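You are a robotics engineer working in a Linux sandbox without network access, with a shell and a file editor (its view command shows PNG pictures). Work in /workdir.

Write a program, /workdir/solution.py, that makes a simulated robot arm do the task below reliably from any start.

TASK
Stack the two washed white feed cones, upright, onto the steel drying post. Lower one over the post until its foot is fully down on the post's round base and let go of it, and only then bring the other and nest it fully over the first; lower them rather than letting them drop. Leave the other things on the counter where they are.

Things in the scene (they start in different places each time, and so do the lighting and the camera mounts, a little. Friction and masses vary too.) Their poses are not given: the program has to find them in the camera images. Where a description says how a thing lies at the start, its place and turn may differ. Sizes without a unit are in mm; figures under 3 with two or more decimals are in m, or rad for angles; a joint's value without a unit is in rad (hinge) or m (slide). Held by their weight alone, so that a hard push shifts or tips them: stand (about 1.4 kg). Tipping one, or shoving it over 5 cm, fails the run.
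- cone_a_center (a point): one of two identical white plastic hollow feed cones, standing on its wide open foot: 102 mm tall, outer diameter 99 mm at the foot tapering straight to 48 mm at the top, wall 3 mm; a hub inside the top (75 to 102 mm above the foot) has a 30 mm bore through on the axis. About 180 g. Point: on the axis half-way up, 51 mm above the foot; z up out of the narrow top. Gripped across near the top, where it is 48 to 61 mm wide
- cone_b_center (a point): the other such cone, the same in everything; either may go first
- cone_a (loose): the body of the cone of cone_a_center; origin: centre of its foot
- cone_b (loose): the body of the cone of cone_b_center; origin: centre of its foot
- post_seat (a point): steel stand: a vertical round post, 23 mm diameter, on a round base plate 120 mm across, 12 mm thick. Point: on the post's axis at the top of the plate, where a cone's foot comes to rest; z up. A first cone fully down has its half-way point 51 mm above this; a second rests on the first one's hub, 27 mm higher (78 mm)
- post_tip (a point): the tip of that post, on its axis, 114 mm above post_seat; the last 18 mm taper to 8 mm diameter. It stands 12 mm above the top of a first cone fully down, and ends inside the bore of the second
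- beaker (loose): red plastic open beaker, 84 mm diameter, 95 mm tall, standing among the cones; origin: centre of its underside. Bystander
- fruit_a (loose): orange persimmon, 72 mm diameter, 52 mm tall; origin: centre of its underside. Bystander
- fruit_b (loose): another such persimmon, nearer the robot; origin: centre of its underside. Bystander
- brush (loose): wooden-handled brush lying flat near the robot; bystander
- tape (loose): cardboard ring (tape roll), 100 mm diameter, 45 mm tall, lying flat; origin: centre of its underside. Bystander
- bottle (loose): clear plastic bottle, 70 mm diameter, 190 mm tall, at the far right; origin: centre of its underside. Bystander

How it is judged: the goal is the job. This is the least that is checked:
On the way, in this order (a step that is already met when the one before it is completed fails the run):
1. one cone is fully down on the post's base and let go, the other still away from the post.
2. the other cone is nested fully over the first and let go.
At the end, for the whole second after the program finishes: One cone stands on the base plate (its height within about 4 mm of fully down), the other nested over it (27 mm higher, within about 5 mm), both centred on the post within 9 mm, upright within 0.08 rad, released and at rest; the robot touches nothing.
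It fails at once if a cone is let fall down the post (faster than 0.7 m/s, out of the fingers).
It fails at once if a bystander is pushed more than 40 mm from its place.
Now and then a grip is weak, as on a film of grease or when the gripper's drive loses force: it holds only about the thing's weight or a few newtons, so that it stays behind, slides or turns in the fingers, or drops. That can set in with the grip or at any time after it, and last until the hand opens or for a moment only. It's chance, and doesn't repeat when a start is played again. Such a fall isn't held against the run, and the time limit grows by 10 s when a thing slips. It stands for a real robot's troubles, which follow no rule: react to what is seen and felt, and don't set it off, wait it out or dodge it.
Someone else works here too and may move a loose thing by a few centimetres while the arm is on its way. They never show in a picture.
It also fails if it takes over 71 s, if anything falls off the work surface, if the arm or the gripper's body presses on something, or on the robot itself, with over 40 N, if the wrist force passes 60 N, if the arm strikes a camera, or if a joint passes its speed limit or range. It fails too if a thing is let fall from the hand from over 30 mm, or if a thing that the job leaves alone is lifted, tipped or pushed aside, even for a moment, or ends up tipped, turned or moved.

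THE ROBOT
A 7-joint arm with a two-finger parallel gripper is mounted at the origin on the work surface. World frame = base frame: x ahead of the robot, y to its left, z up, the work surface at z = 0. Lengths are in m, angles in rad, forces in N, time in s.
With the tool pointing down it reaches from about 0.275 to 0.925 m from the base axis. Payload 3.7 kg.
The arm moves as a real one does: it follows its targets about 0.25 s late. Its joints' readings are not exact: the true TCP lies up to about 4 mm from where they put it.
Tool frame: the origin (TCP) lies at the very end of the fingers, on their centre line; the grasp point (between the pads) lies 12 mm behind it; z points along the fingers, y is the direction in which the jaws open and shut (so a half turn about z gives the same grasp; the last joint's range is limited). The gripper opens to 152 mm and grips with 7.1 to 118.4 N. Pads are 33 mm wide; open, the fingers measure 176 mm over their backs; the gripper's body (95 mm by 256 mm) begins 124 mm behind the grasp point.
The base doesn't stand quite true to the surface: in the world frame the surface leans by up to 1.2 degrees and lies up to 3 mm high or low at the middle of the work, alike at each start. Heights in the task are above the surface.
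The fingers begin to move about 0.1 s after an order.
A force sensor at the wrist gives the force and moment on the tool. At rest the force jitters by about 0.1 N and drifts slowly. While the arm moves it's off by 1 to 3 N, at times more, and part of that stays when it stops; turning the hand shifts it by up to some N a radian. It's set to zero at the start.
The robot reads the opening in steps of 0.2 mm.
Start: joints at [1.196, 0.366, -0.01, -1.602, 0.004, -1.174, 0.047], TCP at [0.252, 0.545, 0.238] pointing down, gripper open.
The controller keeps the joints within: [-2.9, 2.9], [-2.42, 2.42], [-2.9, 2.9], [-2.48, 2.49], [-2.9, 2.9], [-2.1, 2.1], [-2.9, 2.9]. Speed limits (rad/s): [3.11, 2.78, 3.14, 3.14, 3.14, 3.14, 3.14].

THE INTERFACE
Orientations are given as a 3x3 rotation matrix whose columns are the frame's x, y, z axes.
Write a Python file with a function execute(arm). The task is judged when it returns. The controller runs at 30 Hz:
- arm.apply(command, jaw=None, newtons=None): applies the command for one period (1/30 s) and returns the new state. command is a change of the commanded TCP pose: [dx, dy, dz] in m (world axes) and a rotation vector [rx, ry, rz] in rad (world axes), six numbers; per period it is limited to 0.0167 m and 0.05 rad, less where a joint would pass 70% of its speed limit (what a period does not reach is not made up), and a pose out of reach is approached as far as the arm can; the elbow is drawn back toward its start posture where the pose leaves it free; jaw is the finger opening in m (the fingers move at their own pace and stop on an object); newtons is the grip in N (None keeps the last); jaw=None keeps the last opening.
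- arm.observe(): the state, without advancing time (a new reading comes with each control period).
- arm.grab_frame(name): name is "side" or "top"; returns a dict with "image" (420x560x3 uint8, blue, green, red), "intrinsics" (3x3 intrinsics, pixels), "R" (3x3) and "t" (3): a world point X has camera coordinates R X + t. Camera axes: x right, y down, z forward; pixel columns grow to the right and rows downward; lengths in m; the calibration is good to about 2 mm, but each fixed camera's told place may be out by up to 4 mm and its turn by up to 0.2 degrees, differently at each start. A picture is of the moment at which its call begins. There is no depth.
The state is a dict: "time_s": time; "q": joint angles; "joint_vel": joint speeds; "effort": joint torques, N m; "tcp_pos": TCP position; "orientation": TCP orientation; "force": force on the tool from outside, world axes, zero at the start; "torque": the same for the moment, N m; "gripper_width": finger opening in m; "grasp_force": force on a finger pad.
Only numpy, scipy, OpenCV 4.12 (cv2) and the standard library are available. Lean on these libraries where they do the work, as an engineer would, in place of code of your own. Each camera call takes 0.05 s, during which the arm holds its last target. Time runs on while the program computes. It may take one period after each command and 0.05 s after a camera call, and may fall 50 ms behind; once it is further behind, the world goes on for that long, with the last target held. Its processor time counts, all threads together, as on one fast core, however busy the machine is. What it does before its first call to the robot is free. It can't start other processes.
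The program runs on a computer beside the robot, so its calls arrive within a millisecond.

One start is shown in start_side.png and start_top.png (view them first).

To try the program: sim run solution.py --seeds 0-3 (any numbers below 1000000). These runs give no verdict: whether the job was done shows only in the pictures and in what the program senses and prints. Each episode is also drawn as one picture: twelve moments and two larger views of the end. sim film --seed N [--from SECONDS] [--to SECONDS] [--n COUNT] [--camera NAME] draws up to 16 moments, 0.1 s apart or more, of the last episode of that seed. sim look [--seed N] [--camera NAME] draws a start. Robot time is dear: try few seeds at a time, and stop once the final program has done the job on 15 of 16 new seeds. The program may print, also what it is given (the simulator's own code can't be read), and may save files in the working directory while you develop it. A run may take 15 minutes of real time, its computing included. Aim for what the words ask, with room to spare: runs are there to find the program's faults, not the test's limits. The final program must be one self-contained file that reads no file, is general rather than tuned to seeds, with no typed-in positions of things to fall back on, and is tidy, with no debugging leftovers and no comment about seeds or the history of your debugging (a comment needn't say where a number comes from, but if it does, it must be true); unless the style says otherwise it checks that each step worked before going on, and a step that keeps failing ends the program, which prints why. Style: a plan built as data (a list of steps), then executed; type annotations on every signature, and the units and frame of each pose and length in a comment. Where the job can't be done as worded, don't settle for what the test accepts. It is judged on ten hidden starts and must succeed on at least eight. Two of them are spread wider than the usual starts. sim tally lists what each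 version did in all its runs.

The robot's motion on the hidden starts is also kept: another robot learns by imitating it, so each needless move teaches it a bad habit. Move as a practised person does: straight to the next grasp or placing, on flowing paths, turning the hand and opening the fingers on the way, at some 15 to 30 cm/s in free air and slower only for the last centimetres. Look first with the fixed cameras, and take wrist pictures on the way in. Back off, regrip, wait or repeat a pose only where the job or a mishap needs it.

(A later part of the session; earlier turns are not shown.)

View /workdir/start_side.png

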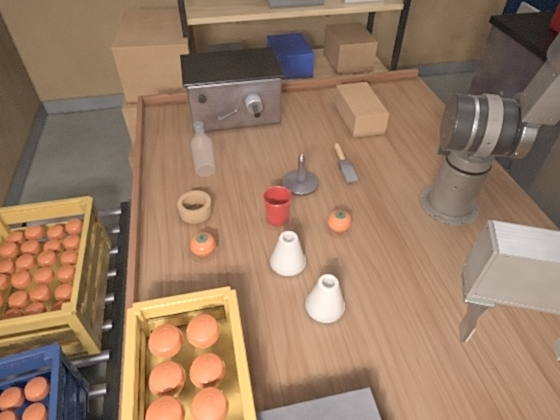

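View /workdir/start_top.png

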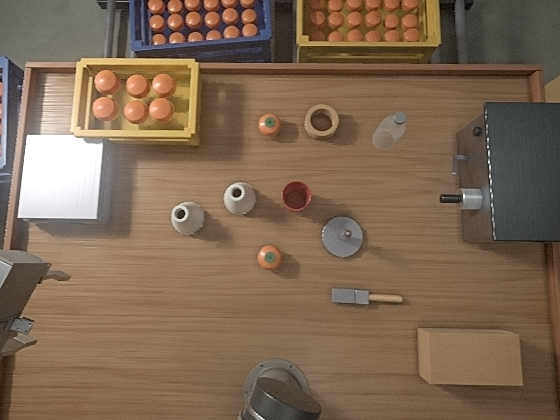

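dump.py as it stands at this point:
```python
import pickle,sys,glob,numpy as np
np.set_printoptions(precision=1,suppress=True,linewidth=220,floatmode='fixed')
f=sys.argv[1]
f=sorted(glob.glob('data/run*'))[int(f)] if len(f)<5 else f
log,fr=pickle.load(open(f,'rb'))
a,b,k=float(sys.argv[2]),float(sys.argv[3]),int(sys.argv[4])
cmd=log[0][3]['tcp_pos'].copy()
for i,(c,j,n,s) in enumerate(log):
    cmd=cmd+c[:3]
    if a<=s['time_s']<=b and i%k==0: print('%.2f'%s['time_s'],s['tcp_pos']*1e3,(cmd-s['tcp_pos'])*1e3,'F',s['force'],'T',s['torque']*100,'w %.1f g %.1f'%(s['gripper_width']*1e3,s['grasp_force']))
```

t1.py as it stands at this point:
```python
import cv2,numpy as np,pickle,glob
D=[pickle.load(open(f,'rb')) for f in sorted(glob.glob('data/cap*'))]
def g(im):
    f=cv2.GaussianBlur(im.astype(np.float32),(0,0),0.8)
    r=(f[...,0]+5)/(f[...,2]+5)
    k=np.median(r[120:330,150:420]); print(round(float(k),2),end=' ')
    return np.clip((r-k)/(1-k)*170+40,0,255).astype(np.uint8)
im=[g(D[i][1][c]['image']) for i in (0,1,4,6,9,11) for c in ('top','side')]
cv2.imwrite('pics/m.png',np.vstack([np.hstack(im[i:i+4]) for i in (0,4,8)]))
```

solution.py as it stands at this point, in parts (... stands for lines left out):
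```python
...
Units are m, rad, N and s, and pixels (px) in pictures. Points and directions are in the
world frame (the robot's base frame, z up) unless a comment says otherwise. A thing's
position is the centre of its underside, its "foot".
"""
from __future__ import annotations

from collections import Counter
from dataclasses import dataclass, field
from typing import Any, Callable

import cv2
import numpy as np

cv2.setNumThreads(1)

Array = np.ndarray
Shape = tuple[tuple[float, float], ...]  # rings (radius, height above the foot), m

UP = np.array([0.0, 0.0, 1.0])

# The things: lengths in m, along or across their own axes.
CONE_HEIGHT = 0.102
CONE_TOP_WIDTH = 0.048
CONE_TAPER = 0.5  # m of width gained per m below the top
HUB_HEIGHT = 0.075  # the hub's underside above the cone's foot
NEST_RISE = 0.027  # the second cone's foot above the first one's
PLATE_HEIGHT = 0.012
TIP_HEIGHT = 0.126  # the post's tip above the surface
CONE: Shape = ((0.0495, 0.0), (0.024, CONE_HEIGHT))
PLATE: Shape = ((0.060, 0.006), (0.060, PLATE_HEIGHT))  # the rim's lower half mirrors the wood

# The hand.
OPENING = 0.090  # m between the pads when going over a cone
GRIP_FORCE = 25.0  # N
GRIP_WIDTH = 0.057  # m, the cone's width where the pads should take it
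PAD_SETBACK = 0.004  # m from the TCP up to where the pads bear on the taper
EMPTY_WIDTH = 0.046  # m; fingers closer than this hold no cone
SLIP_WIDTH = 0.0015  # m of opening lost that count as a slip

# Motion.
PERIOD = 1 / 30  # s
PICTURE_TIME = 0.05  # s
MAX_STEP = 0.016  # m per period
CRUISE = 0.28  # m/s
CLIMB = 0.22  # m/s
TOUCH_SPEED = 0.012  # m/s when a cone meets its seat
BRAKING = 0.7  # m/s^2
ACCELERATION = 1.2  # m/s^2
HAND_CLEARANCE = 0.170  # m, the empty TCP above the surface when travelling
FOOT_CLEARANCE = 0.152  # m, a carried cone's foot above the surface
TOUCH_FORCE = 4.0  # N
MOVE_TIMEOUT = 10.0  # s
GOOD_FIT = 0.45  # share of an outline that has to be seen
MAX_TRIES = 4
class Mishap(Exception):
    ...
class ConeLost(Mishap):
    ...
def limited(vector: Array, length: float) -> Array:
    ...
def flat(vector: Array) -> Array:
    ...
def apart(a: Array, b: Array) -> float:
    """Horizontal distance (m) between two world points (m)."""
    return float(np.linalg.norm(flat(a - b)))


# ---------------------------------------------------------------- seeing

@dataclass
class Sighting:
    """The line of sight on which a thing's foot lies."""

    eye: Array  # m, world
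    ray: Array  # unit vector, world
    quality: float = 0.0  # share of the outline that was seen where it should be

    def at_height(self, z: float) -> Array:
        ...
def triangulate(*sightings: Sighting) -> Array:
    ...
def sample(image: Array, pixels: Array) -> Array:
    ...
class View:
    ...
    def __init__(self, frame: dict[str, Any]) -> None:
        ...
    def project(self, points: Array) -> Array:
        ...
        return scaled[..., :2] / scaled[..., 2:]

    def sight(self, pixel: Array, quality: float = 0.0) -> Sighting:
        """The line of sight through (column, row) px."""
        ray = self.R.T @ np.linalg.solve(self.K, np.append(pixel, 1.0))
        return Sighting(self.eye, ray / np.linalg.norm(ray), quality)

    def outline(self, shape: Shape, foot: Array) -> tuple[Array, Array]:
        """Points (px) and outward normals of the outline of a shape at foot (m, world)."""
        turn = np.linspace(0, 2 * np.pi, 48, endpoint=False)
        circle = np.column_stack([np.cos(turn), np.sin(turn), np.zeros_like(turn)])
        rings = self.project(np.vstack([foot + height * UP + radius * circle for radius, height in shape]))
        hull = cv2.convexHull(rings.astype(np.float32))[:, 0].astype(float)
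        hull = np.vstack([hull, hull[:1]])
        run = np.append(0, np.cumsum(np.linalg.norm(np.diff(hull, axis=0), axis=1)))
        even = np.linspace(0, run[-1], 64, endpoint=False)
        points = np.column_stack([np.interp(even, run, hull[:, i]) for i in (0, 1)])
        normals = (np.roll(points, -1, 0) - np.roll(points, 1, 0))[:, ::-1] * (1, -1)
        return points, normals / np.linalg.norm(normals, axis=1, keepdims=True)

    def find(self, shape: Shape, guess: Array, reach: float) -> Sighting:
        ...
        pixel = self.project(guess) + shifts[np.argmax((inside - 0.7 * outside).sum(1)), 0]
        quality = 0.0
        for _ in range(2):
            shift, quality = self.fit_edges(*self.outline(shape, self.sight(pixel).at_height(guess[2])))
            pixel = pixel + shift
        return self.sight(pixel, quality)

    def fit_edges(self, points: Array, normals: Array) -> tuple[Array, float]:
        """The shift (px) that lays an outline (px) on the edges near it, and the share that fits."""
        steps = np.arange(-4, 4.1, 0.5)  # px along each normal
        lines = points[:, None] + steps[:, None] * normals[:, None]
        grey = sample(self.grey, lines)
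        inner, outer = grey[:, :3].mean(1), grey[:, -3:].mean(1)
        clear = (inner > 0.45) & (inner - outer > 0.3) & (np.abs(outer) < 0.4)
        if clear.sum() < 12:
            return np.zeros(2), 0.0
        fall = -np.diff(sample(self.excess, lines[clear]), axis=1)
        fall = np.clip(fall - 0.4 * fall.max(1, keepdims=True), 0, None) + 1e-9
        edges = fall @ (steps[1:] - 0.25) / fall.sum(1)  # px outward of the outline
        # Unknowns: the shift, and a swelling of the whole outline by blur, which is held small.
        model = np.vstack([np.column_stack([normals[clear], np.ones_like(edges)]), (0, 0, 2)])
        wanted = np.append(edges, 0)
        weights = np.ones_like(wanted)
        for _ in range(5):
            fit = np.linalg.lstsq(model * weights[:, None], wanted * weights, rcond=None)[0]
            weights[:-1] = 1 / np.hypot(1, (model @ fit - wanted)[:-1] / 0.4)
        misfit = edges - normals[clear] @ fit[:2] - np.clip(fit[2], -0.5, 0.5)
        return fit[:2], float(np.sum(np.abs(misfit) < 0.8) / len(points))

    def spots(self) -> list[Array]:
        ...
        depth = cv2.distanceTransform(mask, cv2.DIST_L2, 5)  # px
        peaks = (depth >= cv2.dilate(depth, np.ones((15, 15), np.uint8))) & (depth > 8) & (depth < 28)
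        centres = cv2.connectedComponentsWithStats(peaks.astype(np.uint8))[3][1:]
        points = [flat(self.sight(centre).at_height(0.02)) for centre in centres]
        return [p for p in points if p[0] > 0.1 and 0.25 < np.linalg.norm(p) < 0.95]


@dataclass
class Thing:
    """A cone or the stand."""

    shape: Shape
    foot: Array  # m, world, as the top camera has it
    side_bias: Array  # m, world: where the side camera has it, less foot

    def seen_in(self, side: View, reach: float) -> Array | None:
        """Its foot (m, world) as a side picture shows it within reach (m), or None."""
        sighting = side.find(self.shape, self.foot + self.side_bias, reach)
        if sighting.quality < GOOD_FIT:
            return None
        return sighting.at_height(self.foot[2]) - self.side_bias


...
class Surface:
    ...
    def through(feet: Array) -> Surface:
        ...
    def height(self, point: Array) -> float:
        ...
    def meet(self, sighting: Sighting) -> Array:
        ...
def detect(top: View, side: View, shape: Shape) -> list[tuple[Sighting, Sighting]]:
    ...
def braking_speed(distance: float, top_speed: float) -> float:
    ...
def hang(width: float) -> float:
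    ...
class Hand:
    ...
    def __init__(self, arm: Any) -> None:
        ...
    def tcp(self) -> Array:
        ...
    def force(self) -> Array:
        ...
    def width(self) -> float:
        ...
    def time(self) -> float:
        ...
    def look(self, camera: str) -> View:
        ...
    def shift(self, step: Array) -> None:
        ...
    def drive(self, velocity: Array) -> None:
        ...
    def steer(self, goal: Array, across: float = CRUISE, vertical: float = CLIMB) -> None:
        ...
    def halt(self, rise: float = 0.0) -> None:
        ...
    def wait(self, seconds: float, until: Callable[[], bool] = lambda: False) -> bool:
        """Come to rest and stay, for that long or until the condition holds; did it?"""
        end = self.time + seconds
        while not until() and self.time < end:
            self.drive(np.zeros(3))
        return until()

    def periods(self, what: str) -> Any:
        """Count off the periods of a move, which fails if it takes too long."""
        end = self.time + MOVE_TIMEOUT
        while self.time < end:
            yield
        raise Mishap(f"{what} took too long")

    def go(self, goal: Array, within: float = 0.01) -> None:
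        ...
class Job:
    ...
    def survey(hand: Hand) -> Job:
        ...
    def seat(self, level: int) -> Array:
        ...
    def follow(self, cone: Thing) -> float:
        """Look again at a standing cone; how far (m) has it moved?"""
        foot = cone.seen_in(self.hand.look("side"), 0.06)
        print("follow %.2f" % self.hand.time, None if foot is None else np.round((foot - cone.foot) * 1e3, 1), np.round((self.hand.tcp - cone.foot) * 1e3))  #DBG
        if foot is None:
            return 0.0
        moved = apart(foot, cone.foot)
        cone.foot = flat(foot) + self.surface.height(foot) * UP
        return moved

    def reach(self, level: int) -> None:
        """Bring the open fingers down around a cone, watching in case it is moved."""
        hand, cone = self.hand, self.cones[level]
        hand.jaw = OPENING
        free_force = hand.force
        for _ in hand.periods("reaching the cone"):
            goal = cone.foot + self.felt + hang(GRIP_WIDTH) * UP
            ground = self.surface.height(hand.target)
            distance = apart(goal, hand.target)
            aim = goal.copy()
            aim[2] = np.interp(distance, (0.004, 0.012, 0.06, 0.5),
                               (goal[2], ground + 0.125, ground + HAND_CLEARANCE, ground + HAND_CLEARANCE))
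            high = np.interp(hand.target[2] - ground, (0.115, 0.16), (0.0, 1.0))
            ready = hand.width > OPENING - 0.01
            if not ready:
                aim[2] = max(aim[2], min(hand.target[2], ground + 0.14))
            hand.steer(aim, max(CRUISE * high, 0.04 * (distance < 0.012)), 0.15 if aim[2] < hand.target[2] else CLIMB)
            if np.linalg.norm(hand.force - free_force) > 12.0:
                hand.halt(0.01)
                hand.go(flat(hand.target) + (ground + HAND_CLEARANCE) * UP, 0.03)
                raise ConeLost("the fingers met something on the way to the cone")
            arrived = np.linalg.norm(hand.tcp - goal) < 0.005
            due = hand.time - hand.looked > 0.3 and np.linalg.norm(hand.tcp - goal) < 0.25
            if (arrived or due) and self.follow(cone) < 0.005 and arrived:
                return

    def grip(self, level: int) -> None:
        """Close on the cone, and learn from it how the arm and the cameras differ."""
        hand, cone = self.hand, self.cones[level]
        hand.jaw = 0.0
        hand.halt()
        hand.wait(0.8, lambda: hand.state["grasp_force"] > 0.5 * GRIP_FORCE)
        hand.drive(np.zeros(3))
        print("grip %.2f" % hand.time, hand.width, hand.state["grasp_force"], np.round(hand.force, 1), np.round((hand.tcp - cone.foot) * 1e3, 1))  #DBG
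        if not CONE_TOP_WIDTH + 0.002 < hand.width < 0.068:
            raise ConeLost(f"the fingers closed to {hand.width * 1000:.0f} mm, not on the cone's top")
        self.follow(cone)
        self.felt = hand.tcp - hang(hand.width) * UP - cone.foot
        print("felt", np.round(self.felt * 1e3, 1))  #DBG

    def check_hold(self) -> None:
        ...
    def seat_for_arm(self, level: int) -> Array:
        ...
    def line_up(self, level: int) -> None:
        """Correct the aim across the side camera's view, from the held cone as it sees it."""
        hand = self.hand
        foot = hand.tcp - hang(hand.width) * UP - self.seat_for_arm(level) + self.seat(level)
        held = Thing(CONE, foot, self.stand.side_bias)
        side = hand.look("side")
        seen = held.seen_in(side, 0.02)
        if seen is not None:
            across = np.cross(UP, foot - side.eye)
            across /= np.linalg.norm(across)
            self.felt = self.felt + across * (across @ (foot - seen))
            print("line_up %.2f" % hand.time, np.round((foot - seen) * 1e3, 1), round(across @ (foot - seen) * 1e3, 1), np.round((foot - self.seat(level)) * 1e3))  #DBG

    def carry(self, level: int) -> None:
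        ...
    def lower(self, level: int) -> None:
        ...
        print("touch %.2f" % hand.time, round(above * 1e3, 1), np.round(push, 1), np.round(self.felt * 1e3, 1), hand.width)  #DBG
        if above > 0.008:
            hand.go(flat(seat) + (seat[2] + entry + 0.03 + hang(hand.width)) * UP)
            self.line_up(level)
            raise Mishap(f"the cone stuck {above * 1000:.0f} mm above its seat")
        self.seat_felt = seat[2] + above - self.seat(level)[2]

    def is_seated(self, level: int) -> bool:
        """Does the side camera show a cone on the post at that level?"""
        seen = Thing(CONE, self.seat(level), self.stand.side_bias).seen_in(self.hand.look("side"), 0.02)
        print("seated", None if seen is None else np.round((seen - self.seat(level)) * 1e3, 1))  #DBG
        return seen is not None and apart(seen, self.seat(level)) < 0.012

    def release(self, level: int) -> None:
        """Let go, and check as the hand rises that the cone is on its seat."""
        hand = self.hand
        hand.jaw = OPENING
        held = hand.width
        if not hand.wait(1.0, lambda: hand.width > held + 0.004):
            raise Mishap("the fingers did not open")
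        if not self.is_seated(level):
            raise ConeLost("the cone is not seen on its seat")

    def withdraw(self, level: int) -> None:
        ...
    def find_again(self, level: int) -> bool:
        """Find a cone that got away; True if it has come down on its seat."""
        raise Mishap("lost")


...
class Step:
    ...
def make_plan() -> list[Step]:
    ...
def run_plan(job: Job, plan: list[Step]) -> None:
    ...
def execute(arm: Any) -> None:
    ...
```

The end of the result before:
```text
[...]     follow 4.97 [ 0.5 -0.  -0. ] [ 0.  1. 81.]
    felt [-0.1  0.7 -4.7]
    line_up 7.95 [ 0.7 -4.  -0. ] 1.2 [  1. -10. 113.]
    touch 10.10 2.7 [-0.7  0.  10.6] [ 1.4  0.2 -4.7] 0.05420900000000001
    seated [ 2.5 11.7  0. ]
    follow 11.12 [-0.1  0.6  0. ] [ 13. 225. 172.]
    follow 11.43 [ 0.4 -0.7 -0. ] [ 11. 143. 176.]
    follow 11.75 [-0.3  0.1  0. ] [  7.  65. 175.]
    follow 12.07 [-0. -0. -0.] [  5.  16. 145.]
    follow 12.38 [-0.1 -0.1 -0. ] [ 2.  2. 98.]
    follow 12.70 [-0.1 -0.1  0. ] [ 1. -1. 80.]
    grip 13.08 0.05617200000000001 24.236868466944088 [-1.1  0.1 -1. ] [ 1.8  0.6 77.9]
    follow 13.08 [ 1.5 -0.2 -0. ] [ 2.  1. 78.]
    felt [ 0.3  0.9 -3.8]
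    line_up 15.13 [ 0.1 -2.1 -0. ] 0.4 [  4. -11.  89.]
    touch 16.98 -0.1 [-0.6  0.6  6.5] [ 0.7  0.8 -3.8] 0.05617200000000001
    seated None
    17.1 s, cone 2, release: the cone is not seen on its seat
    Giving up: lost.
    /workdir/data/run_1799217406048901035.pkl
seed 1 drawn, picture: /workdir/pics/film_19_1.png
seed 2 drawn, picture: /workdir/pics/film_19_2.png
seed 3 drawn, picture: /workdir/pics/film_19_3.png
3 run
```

```bash
cd /workdir; cat > fv.py <<'E'
import pickle,sys,glob,numpy as np,cv2
from solution import *
rows=[]
for f in sys.argv[2:]:
    f=sorted(glob.glob('data/run*'))[int(f)] if len(f)<5 else f
    log,fr=pickle.load(open(f,'rb'))
    fr=[x for x in fr if x[1]=='side']
    ims=[];g=[]
    for i in eval(sys.argv[1]):
        t,n,F,k=fr[i]; v=View(F); u=v.project(log[max(k-1,0)][3]['tcp_pos']-[0,0,0.05])
        im=cv2.resize(cv2.getRectSubPix(F['image'],(100,100),tuple(map(float,u))),None,fx=3,fy=3,interpolation=cv2.INTER_CUBIC)
        cv2.putText(im,'%.2f'%t,(5,20),0,0.6,(0,255,255),2); ims.append(im)
        g.append(cv2.cvtColor(cv2.resize(np.clip(cv2.getRectSubPix(v.excess,(100,100),tuple(map(float,u)))*2+40,0,255).astype(np.uint8),None,fx=3,fy=3),cv2.COLOR_GRAY2BGR))
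    rows.append(np.hstack(ims+g))
cv2.imwrite('pics/m.png',np.vstack(rows))
E
python3 fv.py "[-3,-2,-1]" -3 -2 -1
```

View /workdir/pics/m.png

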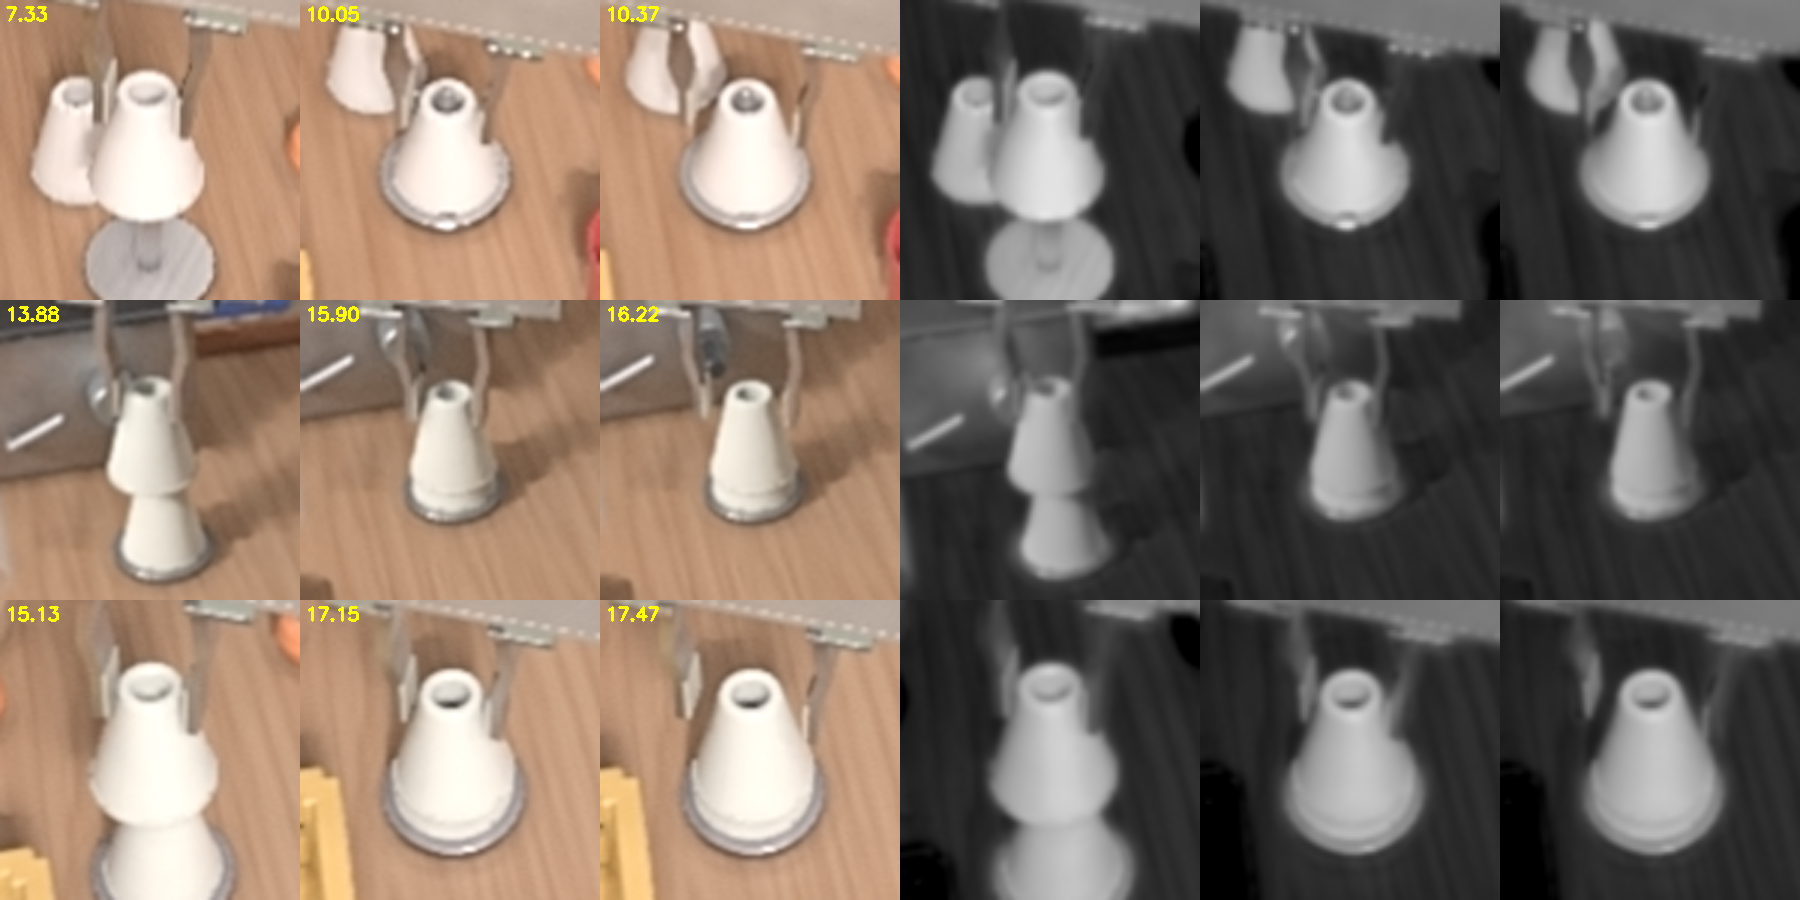

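```bash
cd /workdir; python3 - <<'E'
s=open('solution.py').read()
def rep(a,b):
    global s
    assert s.count(a)==1,(s.count(a),a)
    s=s.replace(a,b)
def between(a,b,new):
    global s
    i=s.index(a); j=s.index(b,i); s=s[:i]+new+s[j:]
rep('''Shape = tuple[tuple[float, float], ...]  # rings (radius, height above the foot), m''',
'''Frustum = tuple[tuple[float, float], ...]  # two rings (radius, distance from the foot), m
Shape = tuple[Frustum, ...]  # a solid of revolution''')
rep('''CONE: Shape = ((0.0495, 0.0), (0.024, CONE_HEIGHT))
PLATE: Shape = ((0.060, 0.006), (0.060, PLATE_HEIGHT))  # the rim's lower half mirrors the wood
''','''CONE: Shape = (((0.0495, 0.0), (0.024, CONE_HEIGHT)),)
PLATE: Shape = (((0.060, 0.006), (0.060, PLATE_HEIGHT)),)  # the rim's lower half mirrors the wood
''')
rep("PAD_SETBACK = 0.004","PAD_SETBACK = 0.006")
rep('''@dataclass
class Sighting:''','''def stack_shape(count: int) -> Shape:
    """The stand's plate with that many cones down on it."""
    return PLATE + tuple(tuple((radius, PLATE_HEIGHT + level * NEST_RISE + height) for radius, height in CONE[0])
                         for level in range(count))


@dataclass
class Sighting:''')
between("    def outline(self","    def fit_edges",'''    def outline(self, shape: Shape, foot: Array, axis: Array) -> tuple[Array, Array]:
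        """Points (px) and outward normals of a shape's outline; foot in m, world; axis in world."""
        turn = np.linspace(0, 2 * np.pi, 48, endpoint=False)
        circle = np.column_stack([np.cos(turn), np.sin(turn)]) @ null_space([axis]).T
        hulls = [cv2.convexHull(self.project(np.vstack([foot + height * axis + radius * circle
                                                        for radius, height in part])).astype(np.float32))
                 for part in shape]
        parts = []
        for hull in hulls:
            loop = np.vstack([hull[:, 0], hull[0]]).astype(float)
            run = np.append(0, np.cumsum(np.linalg.norm(np.diff(loop, axis=0), axis=1)))
            even = np.linspace(0, run[-1], 64, endpoint=False)
            points = np.column_stack([np.interp(even, run, loop[:, i]) for i in (0, 1)])
            normals = (np.roll(points, -1, 0) - np.roll(points, 1, 0))[:, ::-1] * (1, -1)
            normals /= np.linalg.norm(normals, axis=1, keepdims=True)
            shown = [all(cv2.pointPolygonTest(other, point, False) < 0 for other in hulls if other is not hull)
                     for point in points]
            parts.append((points[shown], normals[shown]))
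        return np.vstack([points for points, _ in parts]), np.vstack([normals for _, normals in parts])

    def find(self, shape: Shape, guess: Array, reach: float, axis: Array = UP) -> Sighting:
        """Sight a shape whose foot lies within reach (m) of guess (m, world); axis in world."""
        points, normals = (a[::2] for a in self.outline(shape, guess, axis))
        count = np.ceil(reach * self.K[0, 0] / np.linalg.norm(guess - self.eye) / 1.5)
        grid = 1.5 * np.arange(-count, count + 1)  # px
        shifts = np.stack(np.meshgrid(grid, grid), -1).reshape(-1, 1, 2)
        inside, outside = (np.clip(sample(self.grey, points + side * normals + shifts), 0, 0.7)
                           for side in (-2, 2))
        pixel = self.project(guess) + shifts[np.argmax((inside - 0.7 * outside).sum(1)), 0]
        quality = 0.0
        for _ in range(2):
            foot = self.sight(pixel).at_height(guess[2])
            shift, quality = self.fit_edges(*self.outline(shape, foot, axis))
            pixel = pixel + shift
        return self.sight(pixel, quality)

''')
rep("import numpy as np\n","import numpy as np\nfrom scipy.linalg import null_space\n")
rep("from dataclasses import dataclass, field\nfrom typing import Any, Callable","from collections.abc import Callable, Iterator\nfrom dataclasses import dataclass, field\nfrom typing import Any")
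rep("def periods(self, what: str) -> Any:","def periods(self, what: str) -> Iterator[None]:")
rep('''    def seen_in(self, side: View, reach: float) -> Array | None:''','''    def seen_in(self, side: View, reach: float, needed: float = GOOD_FIT) -> Array | None:''')
rep("        if sighting.quality < GOOD_FIT:\n            return None","        print('  q %.2f' % sighting.quality, end=' ')  #DBG\n        if sighting.quality < needed:\n            return None")
rep("held.seen_in(side, 0.02)","held.seen_in(side, 0.012, 0.3)")
between("    def is_seated","    def release",'''    def cones_on_post(self, side: View) -> int | None:
        """How many cones the side picture shows down on the post; None if it does not tell."""
        guess = self.stand.foot + self.stand.side_bias
        sightings = [side.find(stack_shape(count), guess, 0.003) for count in range(3)]
        fits = [s.quality * (apart(s.at_height(guess[2]), guess) < 0.01) for s in sightings]
        print("on post", np.round(fits, 2), [np.round((s.at_height(guess[2]) - guess)[:2] * 1e3, 1) for s in sightings])  #DBG
        return int(np.argmax(fits)) if max(fits) >= GOOD_FIT else None

''')
rep("        if not self.is_seated(level):","        if self.cones_on_post(hand.look(\"side\")) not in (level + 1, None):")
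rep('''        raise Mishap("lost")
''','''        hand, cone = self.hand, self.cones[level]
        hand.jaw = OPENING
        hand.wait(0.6)
        side = hand.look("side")
        if self.cones_on_post(side) == level + 1:
            return True
        cone.foot = flat(hand.tcp) + self.surface.height(hand.tcp) * UP
        foot = cone.seen_in(side, 0.09)
        if foot is None:
            raise Mishap("lost")
        cone.foot = flat(foot) + self.surface.height(foot) * UP
        return False
''')
rep('''        print("follow %.2f" % self.hand.time, None if foot is None else np.round((foot - cone.foot) * 1e3, 1), np.round((self.hand.tcp - cone.foot) * 1e3))  #DBG''',
'''        print(*(("follow %.2f" % self.hand.time, None if foot is None else np.round((foot - cone.foot) * 1e3, 1), np.round((self.hand.tcp - cone.foot) * 1e3), "\\n") if foot is None or apart(foot, cone.foot) > 0.002 else ()), end="")  #DBG''')
open('solution.py','w').write(s)
E
cat solution.py rec.py > dev.py; sim run dev.py --seeds 2-9
```

```text
seed 2: ran (17.85 s)
  peaks (forces smoothed over 0.04 s; joint_speed as a share of its limit): {'wrist_N': 13.59, 'joint_speed': 0.23}; upsets: ['cone_a was moved 19 mm at 3.2 s']
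  printed:
      q 0.94   q 0.92   q 0.98 follow 3.43 [16.4 -9.4 -0. ] [-21.  54. 171.] 
      q 1.00   q 0.98   q 0.95   q 0.95 grip 4.88 0.057531000000000006 24.876582940632943 [0.8 0.2 5.2] [ 0.5  0.4 79.1]
      q 0.84 follow 4.88 [ 3.9 -2.1  0. ] [ 0.  0. 79.] 
    felt [-3.5  2.5  2.2]
      q 0.44 line_up 7.33 [0.9 0.3 0. ] 0.8 [  4. -10. 111.]
    touch 9.88 -2.6 [-0.5  0.2  7.6] [-2.7  2.4  2.2] 0.057531000000000006
    on post [0.66 0.81 0.56] [array([-0. , -0.7]), array([ 0.1, -0.4]), array([ 0.1, -0.6])]
      q 0.58   q 0.77   q 0.88   q 0.89   q 0.86   q 0.84 grip 12.27 0.054662 24.18203612571233 [ 0.2 -0.6 -0.4] [-2.1  1.8 82.9]
      q 0.72 felt [-3.3  2.   0.2]
      q 0.61 line_up 13.72 [ 1.1 -1.2  0. ] 1.3 [  5. -10.  88.]
    touch 15.57 -0.3 [-0.7  0.1  8.4] [-2.   1.8  0.2] 0.054662
    on post [0.62 0.59 0.84] [array([-0.2, -1.4]), array([-0.3, -1.8]), array([-0.1, -0.4])]
    Both cones are on the post after 16.4 s.
    /workdir/data/run_1799217587013103483.pkl
seed 3: ran (19.27 s)
  peaks (forces smoothed over 0.04 s; joint_speed as a share of its limit): {'wrist_N': 13.7, 'joint_speed': 0.24}; upsets: ['cone_a was moved 25 mm at 3.0 s']
  printed:
      q 0.89 follow 3.07 [-12.9  21.4   0. ] [-66. 219. 174.] 
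      q 0.95   q 1.00   q 1.00   q 1.00   q 1.00 grip 4.97 0.055115000000000004 24.725565312593645 [0.2 0.5 3.7] [ 0.4  0.6 79. ]
      q 0.88 felt [-0.4  0.5 -2.8]
      q 0.64 line_up 7.95 [ 0.4 -3.6  0. ] 0.9 [  1. -10. 112.]
    touch 10.10 2.8 [-0.8  0.1 11. ] [ 0.8  0.2 -2.8] 0.055115000000000004
    on post [0.66 0.72 0.57] [array([0.7, 0.6]), array([ 0.3, -0.6]), array([0.9, 0.5])]
      q 0.62   q 0.83   q 1.00   q 1.00   q 0.97   q 0.95 grip 13.08 0.05617200000000001 24.220667903576896 [-0.8  0.  -0.8] [ 1.4  0.5 77.9]
      q 0.83 felt [ 0.2  0.7 -1.7]
      q 0.56 line_up 15.13 [-0.1 -2.   0. ] 0.1 [  4. -11.  89.]
    touch 16.98 -0.1 [-0.7  0.7  7.4] [ 0.3  0.7 -1.7] 0.05617200000000001
    on post [0.61 0.56 0.74] [array([-0.2, -0.7]), array([-0.4, -1.2]), array([-0.2, -0.1])]
    Both cones are on the post after 17.9 s.
    /workdir/data/run_1799217582810560178.pkl
seed 4: ran (18.02 s)
  peaks (forces smoothed over 0.04 s; joint_speed as a share of its limit): {'wrist_N': 10.39, 'joint_speed': 0.18}
  printed:
      q 0.89   q 0.89   q 0.84   q 0.92   q 0.89   q 0.88 grip 3.27 0.05617200000000001 24.423350510537603 [-0.3  0.6  1.3] [ 0.1  2.2 80.3]
      q 0.83 follow 3.27 [-4.7  2.4 -0. ] [ 0.  2. 80.] 
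    felt [ 4.8 -0.2  0.6]
    3.6 s, cone 1, carry: the cone slipped out of the fingers
    on post [0.89 0.64 0.55] [array([0.1, 0.1]), array([ 0.1, -0.1]), array([ 0.1, -0.4])]
      q 0.91   q 0.89   q 0.86   q 0.88   q 0.86 grip 5.70 0.05587 24.176321624059014 [-0.  -0.3 -0.6] [ 5.3  0.3 81.2]
      q 0.75 felt [4.9 0.5 0.9]
      q 0.53 line_up 7.28 [ 0.1 -1.4 -0. ] 0.2 [ -9.   5. 111.]
    touch 9.60 0.5 [-1.1  0.3  7.8] [5.  0.6 0.9] 0.05587
    on post [0.5  0.66 0.36] [array([1.4, 1.8]), array([0.9, 0.7]), array([1.9, 2.1])]
      q 0.55   q 0.73 follow 10.40 [-0.8  1.8  0. ] [147. 133. 155.] 
      q 0.88   q 0.98   q 1.00   q 1.00   q 1.00 grip 12.27 0.056474 23.977677850191128 [ 0.   0.1 -2.2] [ 5.6  0.9 81.5]
      q 0.86 felt [6.1 0.8 2.4]
      q 0.52 line_up 14.05 [-1.2 -1.4 -0. ] -1.1 [-6. -7. 79.]
    touch 15.73 1.2 [-1.2  0.3  8.8] [4.9 0.9 2.4] 0.056474
    on post [0.55 0.41 0.69] [array([ 1.3, -2.3]), array([ 1.8, -4. ]), array([ 0.3, -0.7])]
    Both cones are on the post after 16.6 s.
    /workdir/data/run_1799217604497917405.pkl
seed 5: ran (19.73 s)
  peaks (forces smoothed over 0.04 s; joint_speed as a share of its limit): {'wrist_N': 17.56, 'joint_speed': 0.27}
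  printed:
      q 1.00   q 0.91   q 1.00   q 1.00   q 1.00   q 0.95 grip 4.63 0.057682000000000004 25.154183951817686 [0.5 1.3 7. ] [ 0.3  0.6 79.1]
      q 0.97 follow 4.63 [-2.3  0.8  0. ] [ 0.  1. 79.] 
    felt [ 2.6 -0.2  2.4]
      q 0.50 line_up 8.02 [-0.6  2.   0. ] -1.8 [  0. -10. 113.]
    touch 10.63 -2.8 [-1.1 -0.5 11.4] [1.1 0.9 2.4] 0.057682000000000004
    on post [0.7  0.82 0.61] [array([-0.3, -0.7]), array([-0.3, -0.7]), array([-0.3, -0.8])]
      q 1.00   q 1.00   q 0.97   q 1.00   q 0.95   q 0.88 grip 13.58 0.054511000000000004 24.217971523466986 [ 0.2  0.3 -1. ] [ 1.7  1.8 83. ]
      q 0.84 follow 13.58 [-2.2  0.8  0. ] [ 2.  2. 83.] 
    felt [ 3.8  1.1 -0. ]
      q 0.45 line_up 15.60 [-2.1  0.8  0. ] -2.1 [ 9. -6. 87.]
    touch 17.45 -0.4 [-1.8  0.  10. ] [ 2.2  2.4 -0. ] 0.054511000000000004
    on post [0.69 0.65 0.81] [array([-0.5, -1.2]), array([-0.5, -1.1]), array([-0.1, -0.6])]
    Both cones are on the post after 18.3 s.
    /workdir/data/run_1799217580586078003.pkl
seed 6: ran (18.43 s)
  peaks (forces smoothed over 0.04 s; joint_speed as a share of its limit): {'wrist_N': 12.39, 'joint_speed': 0.27}
  printed:
      q 0.83   q 0.73   q 0.84   q 0.81   q 0.81   q 0.83 grip 4.73 0.056021 25.066815102148894 [-0.2  1.2  6.5] [ 0.2  1.  79.2]
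      q 0.75 felt [ 1.6  0.4 -0.8]
      q 0.28 touch 9.70 1.1 [ 0.2 -0.4  5.9] [ 1.6  0.4 -0.8] 0.056021
    on post [0.67 0.64 0.55] [array([ 1.4, -0.7]), array([ 1.9, -0.2]), array([ 1.3, -0.9])]
    9.9 s, cone 1, release: the cone is not seen on its seat
    on post [0.66 0.69 0.55] [array([ 0.5, -0.6]), array([1.1, 0. ]), array([ 1.8, -0.1])]
      q 0.11 follow 10.80 None [ 89. 137. 106.] 
      q 0.55   q 0.66   q 0.62   q 0.62   q 0.66   q 0.66 grip 12.85 0.057078000000000004 24.063793936129514 [ 0.9 -0.6 -0.9] [ 1.9 -0.1 79.5]
      q 0.58 felt [ 3.  -0.2  1.6]
      q 0.41 line_up 14.40 [-0.1 -3.5  0. ] 0.9 [-5. -8. 82.]
    touch 16.12 1.1 [-0.9  0.1  7.4] [ 3.9 -0.7  1.6] 0.057078000000000004
    on post [0.55 0.54 0.69] [array([-0.3, -1.8]), array([ 0.1, -1.3]), array([ 0.8, -0.1])]
    Both cones are on the post after 17.0 s.
    /workdir/data/run_1799217631413333468.pkl
seed 7: ran (18.9 s)
  peaks (forces smoothed over 0.04 s; joint_speed as a share of its limit): {'wrist_N': 17.4, 'joint_speed': 0.25}
  printed:
      q 1.00   q 0.94   q 0.98   q 1.00   q 1.00   q 0.98 grip 4.47 0.056021 24.8076605989354 [0.6 0.7 4.4] [ 0.4  0.7 79.3]
      q 0.86 felt [ 2.1  0.1 -0.6]
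      q 0.55 line_up 7.38 [ 1.  -0.8  0. ] 1.3 [  3. -10. 112.]
    touch 9.67 1.0 [-0.9 -0.3 11.7] [ 3.2 -0.6 -0.6] 0.056021
    on post [0.64 0.79 0.57] [array([-0.2, -0.6]), array([-0.6, -1.2]), array([-0.4, -0.8])]
      q 0.75   q 0.73   q 0.73   q 0.81   q 0.72   q 0.70 grip 12.68 0.056474 24.09462059746147 [-0.   0.1 -1.4] [ 3.9  0.9 80.1]
      q 0.61 felt [3.5 0.5 1. ]
      q 0.45 line_up 14.83 [ 0.2 -0.7  0. ] 0.5 [ 6. -7. 83.]
    touch 16.62 0.4 [-1.4  0.1 11.7] [3.9 0.2 1. ] 0.056474
    on post [0.61 0.56 0.71] [array([-0.7, -0.7]), array([-0.7, -0.7]), array([-0.4, -0.7])]
    Both cones are on the post after 17.5 s.
    /workdir/data/run_1799217636534232971.pkl
seed 8: ran (17.87 s)
  peaks (forces smoothed over 0.04 s; joint_speed as a share of its limit): {'wrist_N': 14.48, 'joint_speed': 0.24}; upsets: ['cone_a was moved 16 mm at 8.5 s']
  printed:
      q 1.00   q 0.91   q 1.00   q 1.00   q 1.00   q 1.00 grip 4.70 0.055568000000000006 24.739959513244685 [0.2 0.9 4. ] [ 0.3  0.7 79.2]
      q 0.81 felt [ 1.1  0.2 -1.7]
      q 0.41 line_up 7.55 [-0.3 -0.1  0. ] -0.2 [  3.  -8. 111.]
    touch 9.90 -0.1 [-1.1 -0.1 10.5] [ 0.9  0.3 -1.7] 0.055568000000000006
    on post [0.75 0.79 0.66] [array([-0.2, -1. ]), array([ 0.1, -0.5]), array([-0.2, -0.9])]
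      q 0.41 follow 10.38 None [-51. 134. 100.] 
      q 0.62 follow 10.70 [ 9.  13.2  0. ] [-37. 113. 152.] 
      q 0.73   q 0.75   q 0.75   q 0.69 grip 12.25 0.055417 24.175047496407842 [ 0.1  0.1 -1. ] [ 1.2  0.6 79. ]
      q 0.58 felt [ 1.4  0.5 -2.2]
      q 0.47 line_up 13.70 [-1.2 -0.5  0. ] -0.9 [ 6. -8. 85.]
    touch 15.55 -0.6 [-1.4 -0.  11.6] [ 0.5  0.8 -2.2] 0.055417
    on post [0.66 0.58 0.72] [array([-0.3, -1.2]), array([-0.4, -1.2]), array([-0.1, -0.1])]
    Both cones are on the post after 16.5 s.
    /workdir/data/run_1799217650097401215.pkl
seed 9: ran (18.63 s)
  peaks (forces smoothed over 0.04 s; joint_speed as a share of its limit): {'wrist_N': 11.74, 'joint_speed': 0.29}; upsets: ['cone_a was moved 22 mm at 8.8 s']
  printed:
      q 1.00   q 0.92   q 1.00   q 1.00   q 1.00   q 1.00 grip 4.63 0.05798400000000001 24.785772923048626 [0.5 0.4 3.7] [ 0.2  0.8 79.2]
      q 0.92 follow 4.63 [ 2.8 -2.2 -0. ] [ 0.  1. 79.] 
    felt [-2.6  3.   3.2]
      q 0.41 line_up 7.82 [0.9 2.1 0. ] 0.2 [ -3.  -9. 109.]
    touch 10.57 -4.9 [-0.6 -0.5  8. ] [-2.4  2.9  3.2] 0.05798400000000001
    on post [0.7  0.85 0.6 ] [array([-0.2, -1.1]), array([-0. , -0.2]), array([-0.1, -0.9])]
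      q 0.27 follow 11.05 None [ 10. 144.  96.] 
      q 0.50 follow 11.37 [-19.2 -10.2  -0. ] [ 14. 128. 152.] 
      q 0.94   q 0.95   q 0.97   q 0.91 grip 13.02 0.054058 24.148553881782604 [-0.2  0.1 -1.9] [-1.9  2.8 83.8]
      q 0.77 felt [-1.1  2.8 -0.1]
      q 0.62 line_up 14.53 [-0.6 -0.6 -0. ] -0.4 [ -2. -11.  83.]
    touch 16.35 0.2 [-0.8 -0.6 10.5] [-1.6  3.  -0.1] 0.054058
    on post [0.66 0.56 0.8 ] [array([-0. , -0.6]), array([-0.1, -0.9]), array([ 0.2, -0.6])]
    Both cones are on the post after 17.2 s.
    /workdir/data/run_1799217670343264165.pkl
seed 2 drawn, picture: /workdir/pics/film_27_2.png
seed 3 drawn, picture: /workdir/pics/film_27_3.png
seed 4 drawn, picture: /workdir/pics/film_27_4.png
seed 5 drawn, picture: /workdir/pics/film_27_5.png
seed 6 drawn, picture: /workdir/pics/film_27_6.png
seed 7 drawn, picture: /workdir/pics/film_27_7.png
seed 8 drawn, picture: /workdir/pics/film_27_8.png
seed 9 drawn, picture: /workdir/pics/film_27_9.png
8 run
```

```bash
cd /workdir; python3 dump.py data/run_1799217604497917405.pkl 3.1 4.4 1; cat > sp.py <<'E'
import pickle,sys,glob,numpy as np,cv2
ims=[]
for f in sys.argv[1:]:
    f=sorted(glob.glob('data/run*'))[int(f)] if len(f)<5 else f
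    log,fr=pickle.load(open(f,'rb'))
    t=np.array([l[3]['time_s'] for l in log]);p=np.array([l[3]['tcp_pos'] for l in log]);w=np.array([l[3]['gripper_width'] for l in log]);F=np.array([l[3]['force'] for l in log])
    v=np.gradient(p,t,axis=0)
    im=np.full((330,1600,3),255,np.uint8); k=1580/max(t[-1],18)
    for y in (0,.1,.2,.3): cv2.line(im,(0,int(320-y*1000)),(1600,int(320-y*1000)),(200,200,200))
    for x in range(int(t[-1])+1): cv2.putText(im,str(x),(int(x*k),15),0,0.4,(0,0,0))
    for y,c in ((np.linalg.norm(v,axis=1),(0,0,0)),(np.linalg.norm(v[:,:2],axis=1),(255,0,0)),(p[:,2],(0,160,0)),(w,(200,0,200)),(np.linalg.norm(F[:,:2],axis=1)/100,(0,0,255))):
        cv2.polylines(im,[np.c_[t*k,320-y*1000].astype(np.int32)],False,c,1,cv2.LINE_AA)
    ims.append(im)
cv2.imwrite('pics/m.png',np.vstack(ims))
E
python3 sp.py data/run_1799217604497917405.pkl data/run_1799217582810560178.pkl data/run_1799217670343264165.pkl
```

View /workdir/pics/m.png

View /workdir/pics/film_27_6.png

```text
3.10 [558.3 207.9  81.1] [-0.0 -1.6  2.0] F [ 0.2 -0.0 -0.1] T [-1.2 -1.0  0.3] w 82.3 g 0.0
3.13 [558.3 208.0  81.1] [-0.0 -1.7  2.0] F [-0.2  0.3  0.1] T [-2.0  2.5  0.1] w 76.1 g 0.0
3.17 [558.3 208.1  81.0] [-0.0 -1.8  2.1] F [ 0.2 -0.1  0.2] T [-2.7 -2.9 -0.7] w 69.2 g 0.0
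3.20 [558.4 208.2  81.0] [-0.1 -1.9  2.1] F [ 2.5 -0.4  0.7] T [-14.6 -47.7  -1.5] w 61.9 g 0.6
3.23 [558.3 208.3  80.9] [ 0.0 -2.0  2.2] F [-1.6  0.6  1.2] T [11.9 38.4 -1.4] w 56.3 g 24.7
3.27 [558.3 208.4  80.9] [-0.1 -2.1  2.2] F [-0.3  0.6  1.3] T [ 6.1 23.6 -1.8] w 56.2 g 24.4
3.35 [558.7 208.1  80.9] [-0.4 -1.8 10.6] F [-0.6  1.1  2.2] T [19.6 31.6  0.6] w 56.2 g 24.5
3.38 [558.8 208.0  80.9] [-0.5 -1.7 15.2] F [-0.2  0.7  9.1] T [ 9.3 22.6  9.1] w 56.2 g 25.6
3.42 [558.6 207.5  81.0] [-0.3 -1.2 21.1] F [2.2 0.6 3.2] T [  7.9 -50.7   4.0] w 56.5 g 9.2
3.45 [557.8 206.9  81.5] [ 0.5 -0.6 27.9] F [ 3.4 -0.2  2.1] T [ -5.3 -52.7   1.4] w 56.5 g 6.8
3.48 [556.4 206.0  82.7] [ 1.9  0.2 34.1] F [2.2 0.2 0.5] T [ -9.3 -50.7  -0.1] w 55.9 g 6.3
3.52 [554.6 205.1  84.7] [ 3.7  1.2 39.4] F [ 1.0 -0.4  0.8] T [-15.9 -44.8   1.7] w 55.0 g 6.1
3.55 [553.1 204.4  87.8] [ 5.2  1.9 43.6] F [ 0.2 -1.0 -0.0] T [-19.0 -25.2   0.2] w 53.3 g 6.1
3.58 [552.6 204.1  92.3] [ 5.7  2.2 46.5] F [ 0.3 -0.2  0.9] T [-15.1 -13.1   0.1] w 51.2 g 6.1
3.62 [552.9 204.3  97.8] [ 5.4  2.0 48.3] F [-0.3  0.6  0.9] T [ 1.3 11.2  0.2] w 48.5 g 6.1
3.65 [553.5 204.8 104.0] [ 4.8  1.5 49.5] F [-0.4  0.7 -2.4] T [ 2.0 -3.7 -2.9] w 45.6 g 5.6
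3.68 [554.1 205.2 110.3] [ 4.1  1.1 49.1] F [ 0.0  0.1 -0.2] T [ 1.0 -5.8  0.6] w 32.6 g 0.0
3.72 [554.6 205.5 116.8] [ 3.6  0.8 47.3] F [0.9 0.4 0.7] T [ 1.5 -5.7  1.6] w 17.8 g 0.0
3.75 [555.0 205.7 123.3] [ 3.3  0.6 44.1] F [0.4 0.1 0.6] T [ 3.4 -2.4  0.1] w 8.9 g 0.0
3.78 [555.2 205.8 129.6] [ 3.0  0.5 39.8] F [0.0 0.3 0.5] T [ 0.8 -2.9  1.8] w 11.5 g 0.0
3.82 [555.5 205.9 135.6] [ 2.8  0.4 34.5] F [-0.1  0.3  1.1] T [ 1.8 -0.8 -0.2] w 16.5 g 0.0
3.85 [555.7 206.0 141.2] [ 2.6  0.3 28.9] F [-0.2  0.1  1.5] T [ 1.2 -2.2  2.9] w 22.8 g 0.0
3.88 [555.9 206.1 146.2] [ 2.4  0.2 23.9] F [-0.9  0.1  0.3] T [0.3 0.1 1.2] w 29.7 g 0.0
3.92 [556.1 206.1 150.7] [ 2.1  0.2 19.5] F [-0.8  0.1  0.8] T [0.8 0.6 0.7] w 37.0 g 0.0
3.95 [556.5 206.2 154.5] [ 1.8  0.1 15.6] F [-0.6  0.0  0.9] T [0.5 1.1 1.1] w 44.4 g 0.0
3.98 [556.9 206.3 157.7] [ 1.4 -0.0 12.5] F [-0.2 -0.4  1.2] T [ 1.7 -1.6  0.0] w 51.8 g 0.0
4.02 [557.2 206.4 160.2] [ 1.1 -0.1  9.9] F [ 0.3 -0.1  0.6] T [ 1.6 -2.7  0.4] w 59.3 g 0.0
4.05 [557.4 206.5 162.3] [ 0.9 -0.2  7.8] F [0.0 0.0 0.3] T [ 0.8 -3.7  0.6] w 66.9 g 0.0
4.08 [557.5 206.5 163.9] [ 0.8 -0.2  6.3] F [-0.0  0.1  0.1] T [ 0.5 -0.1  0.7] w 74.3 g 0.0
4.12 [557.6 206.5 165.1] [ 0.7 -0.2  5.0] F [0.0 0.1 0.0] T [-0.3 -0.6 -1.6] w 81.5 g 0.0
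4.15 [557.7 206.5 166.0] [ 0.6 -0.2  4.1] F [-0.2 -0.3  0.2] T [-0.2 -0.4  1.5] w 85.8 g 0.0
4.18 [557.8 206.5 166.8] [ 0.5 -0.2  3.3] F [-0.1 -0.4  0.3] T [0.1 0.1 0.1] w 87.9 g 0.0
4.22 [557.8 206.5 167.4] [ 0.5 -0.2  2.7] F [ 0.3 -0.1  0.2] T [-0.0  0.1  0.4] w 88.9 g 0.0
4.25 [557.8 206.5 167.9] [ 0.4 -0.2  2.2] F [ 0.1 -0.0 -0.1] T [-0.4 -0.6  1.6] w 89.5 g 0.0
4.33 [558.0 206.5 168.8] [-1.3  0.8 -6.9] F [ 0.1  0.3 -0.1] T [-1.2  0.9  0.3] w 89.8 g 0.0
4.37 [558.1 206.6 169.0] [ -2.0   1.1 -11.6] F [ 0.2 -0.2  0.3] T [-2.7 -1.5 -0.7] w 90.0 g 0.0
4.40 [558.1 206.7 169.0] [ -2.3   1.3 -16.6] F [ 0.4 -0.1  0.0] T [-1.1 -5.4 -0.4] w 90.0 g 0.0
```

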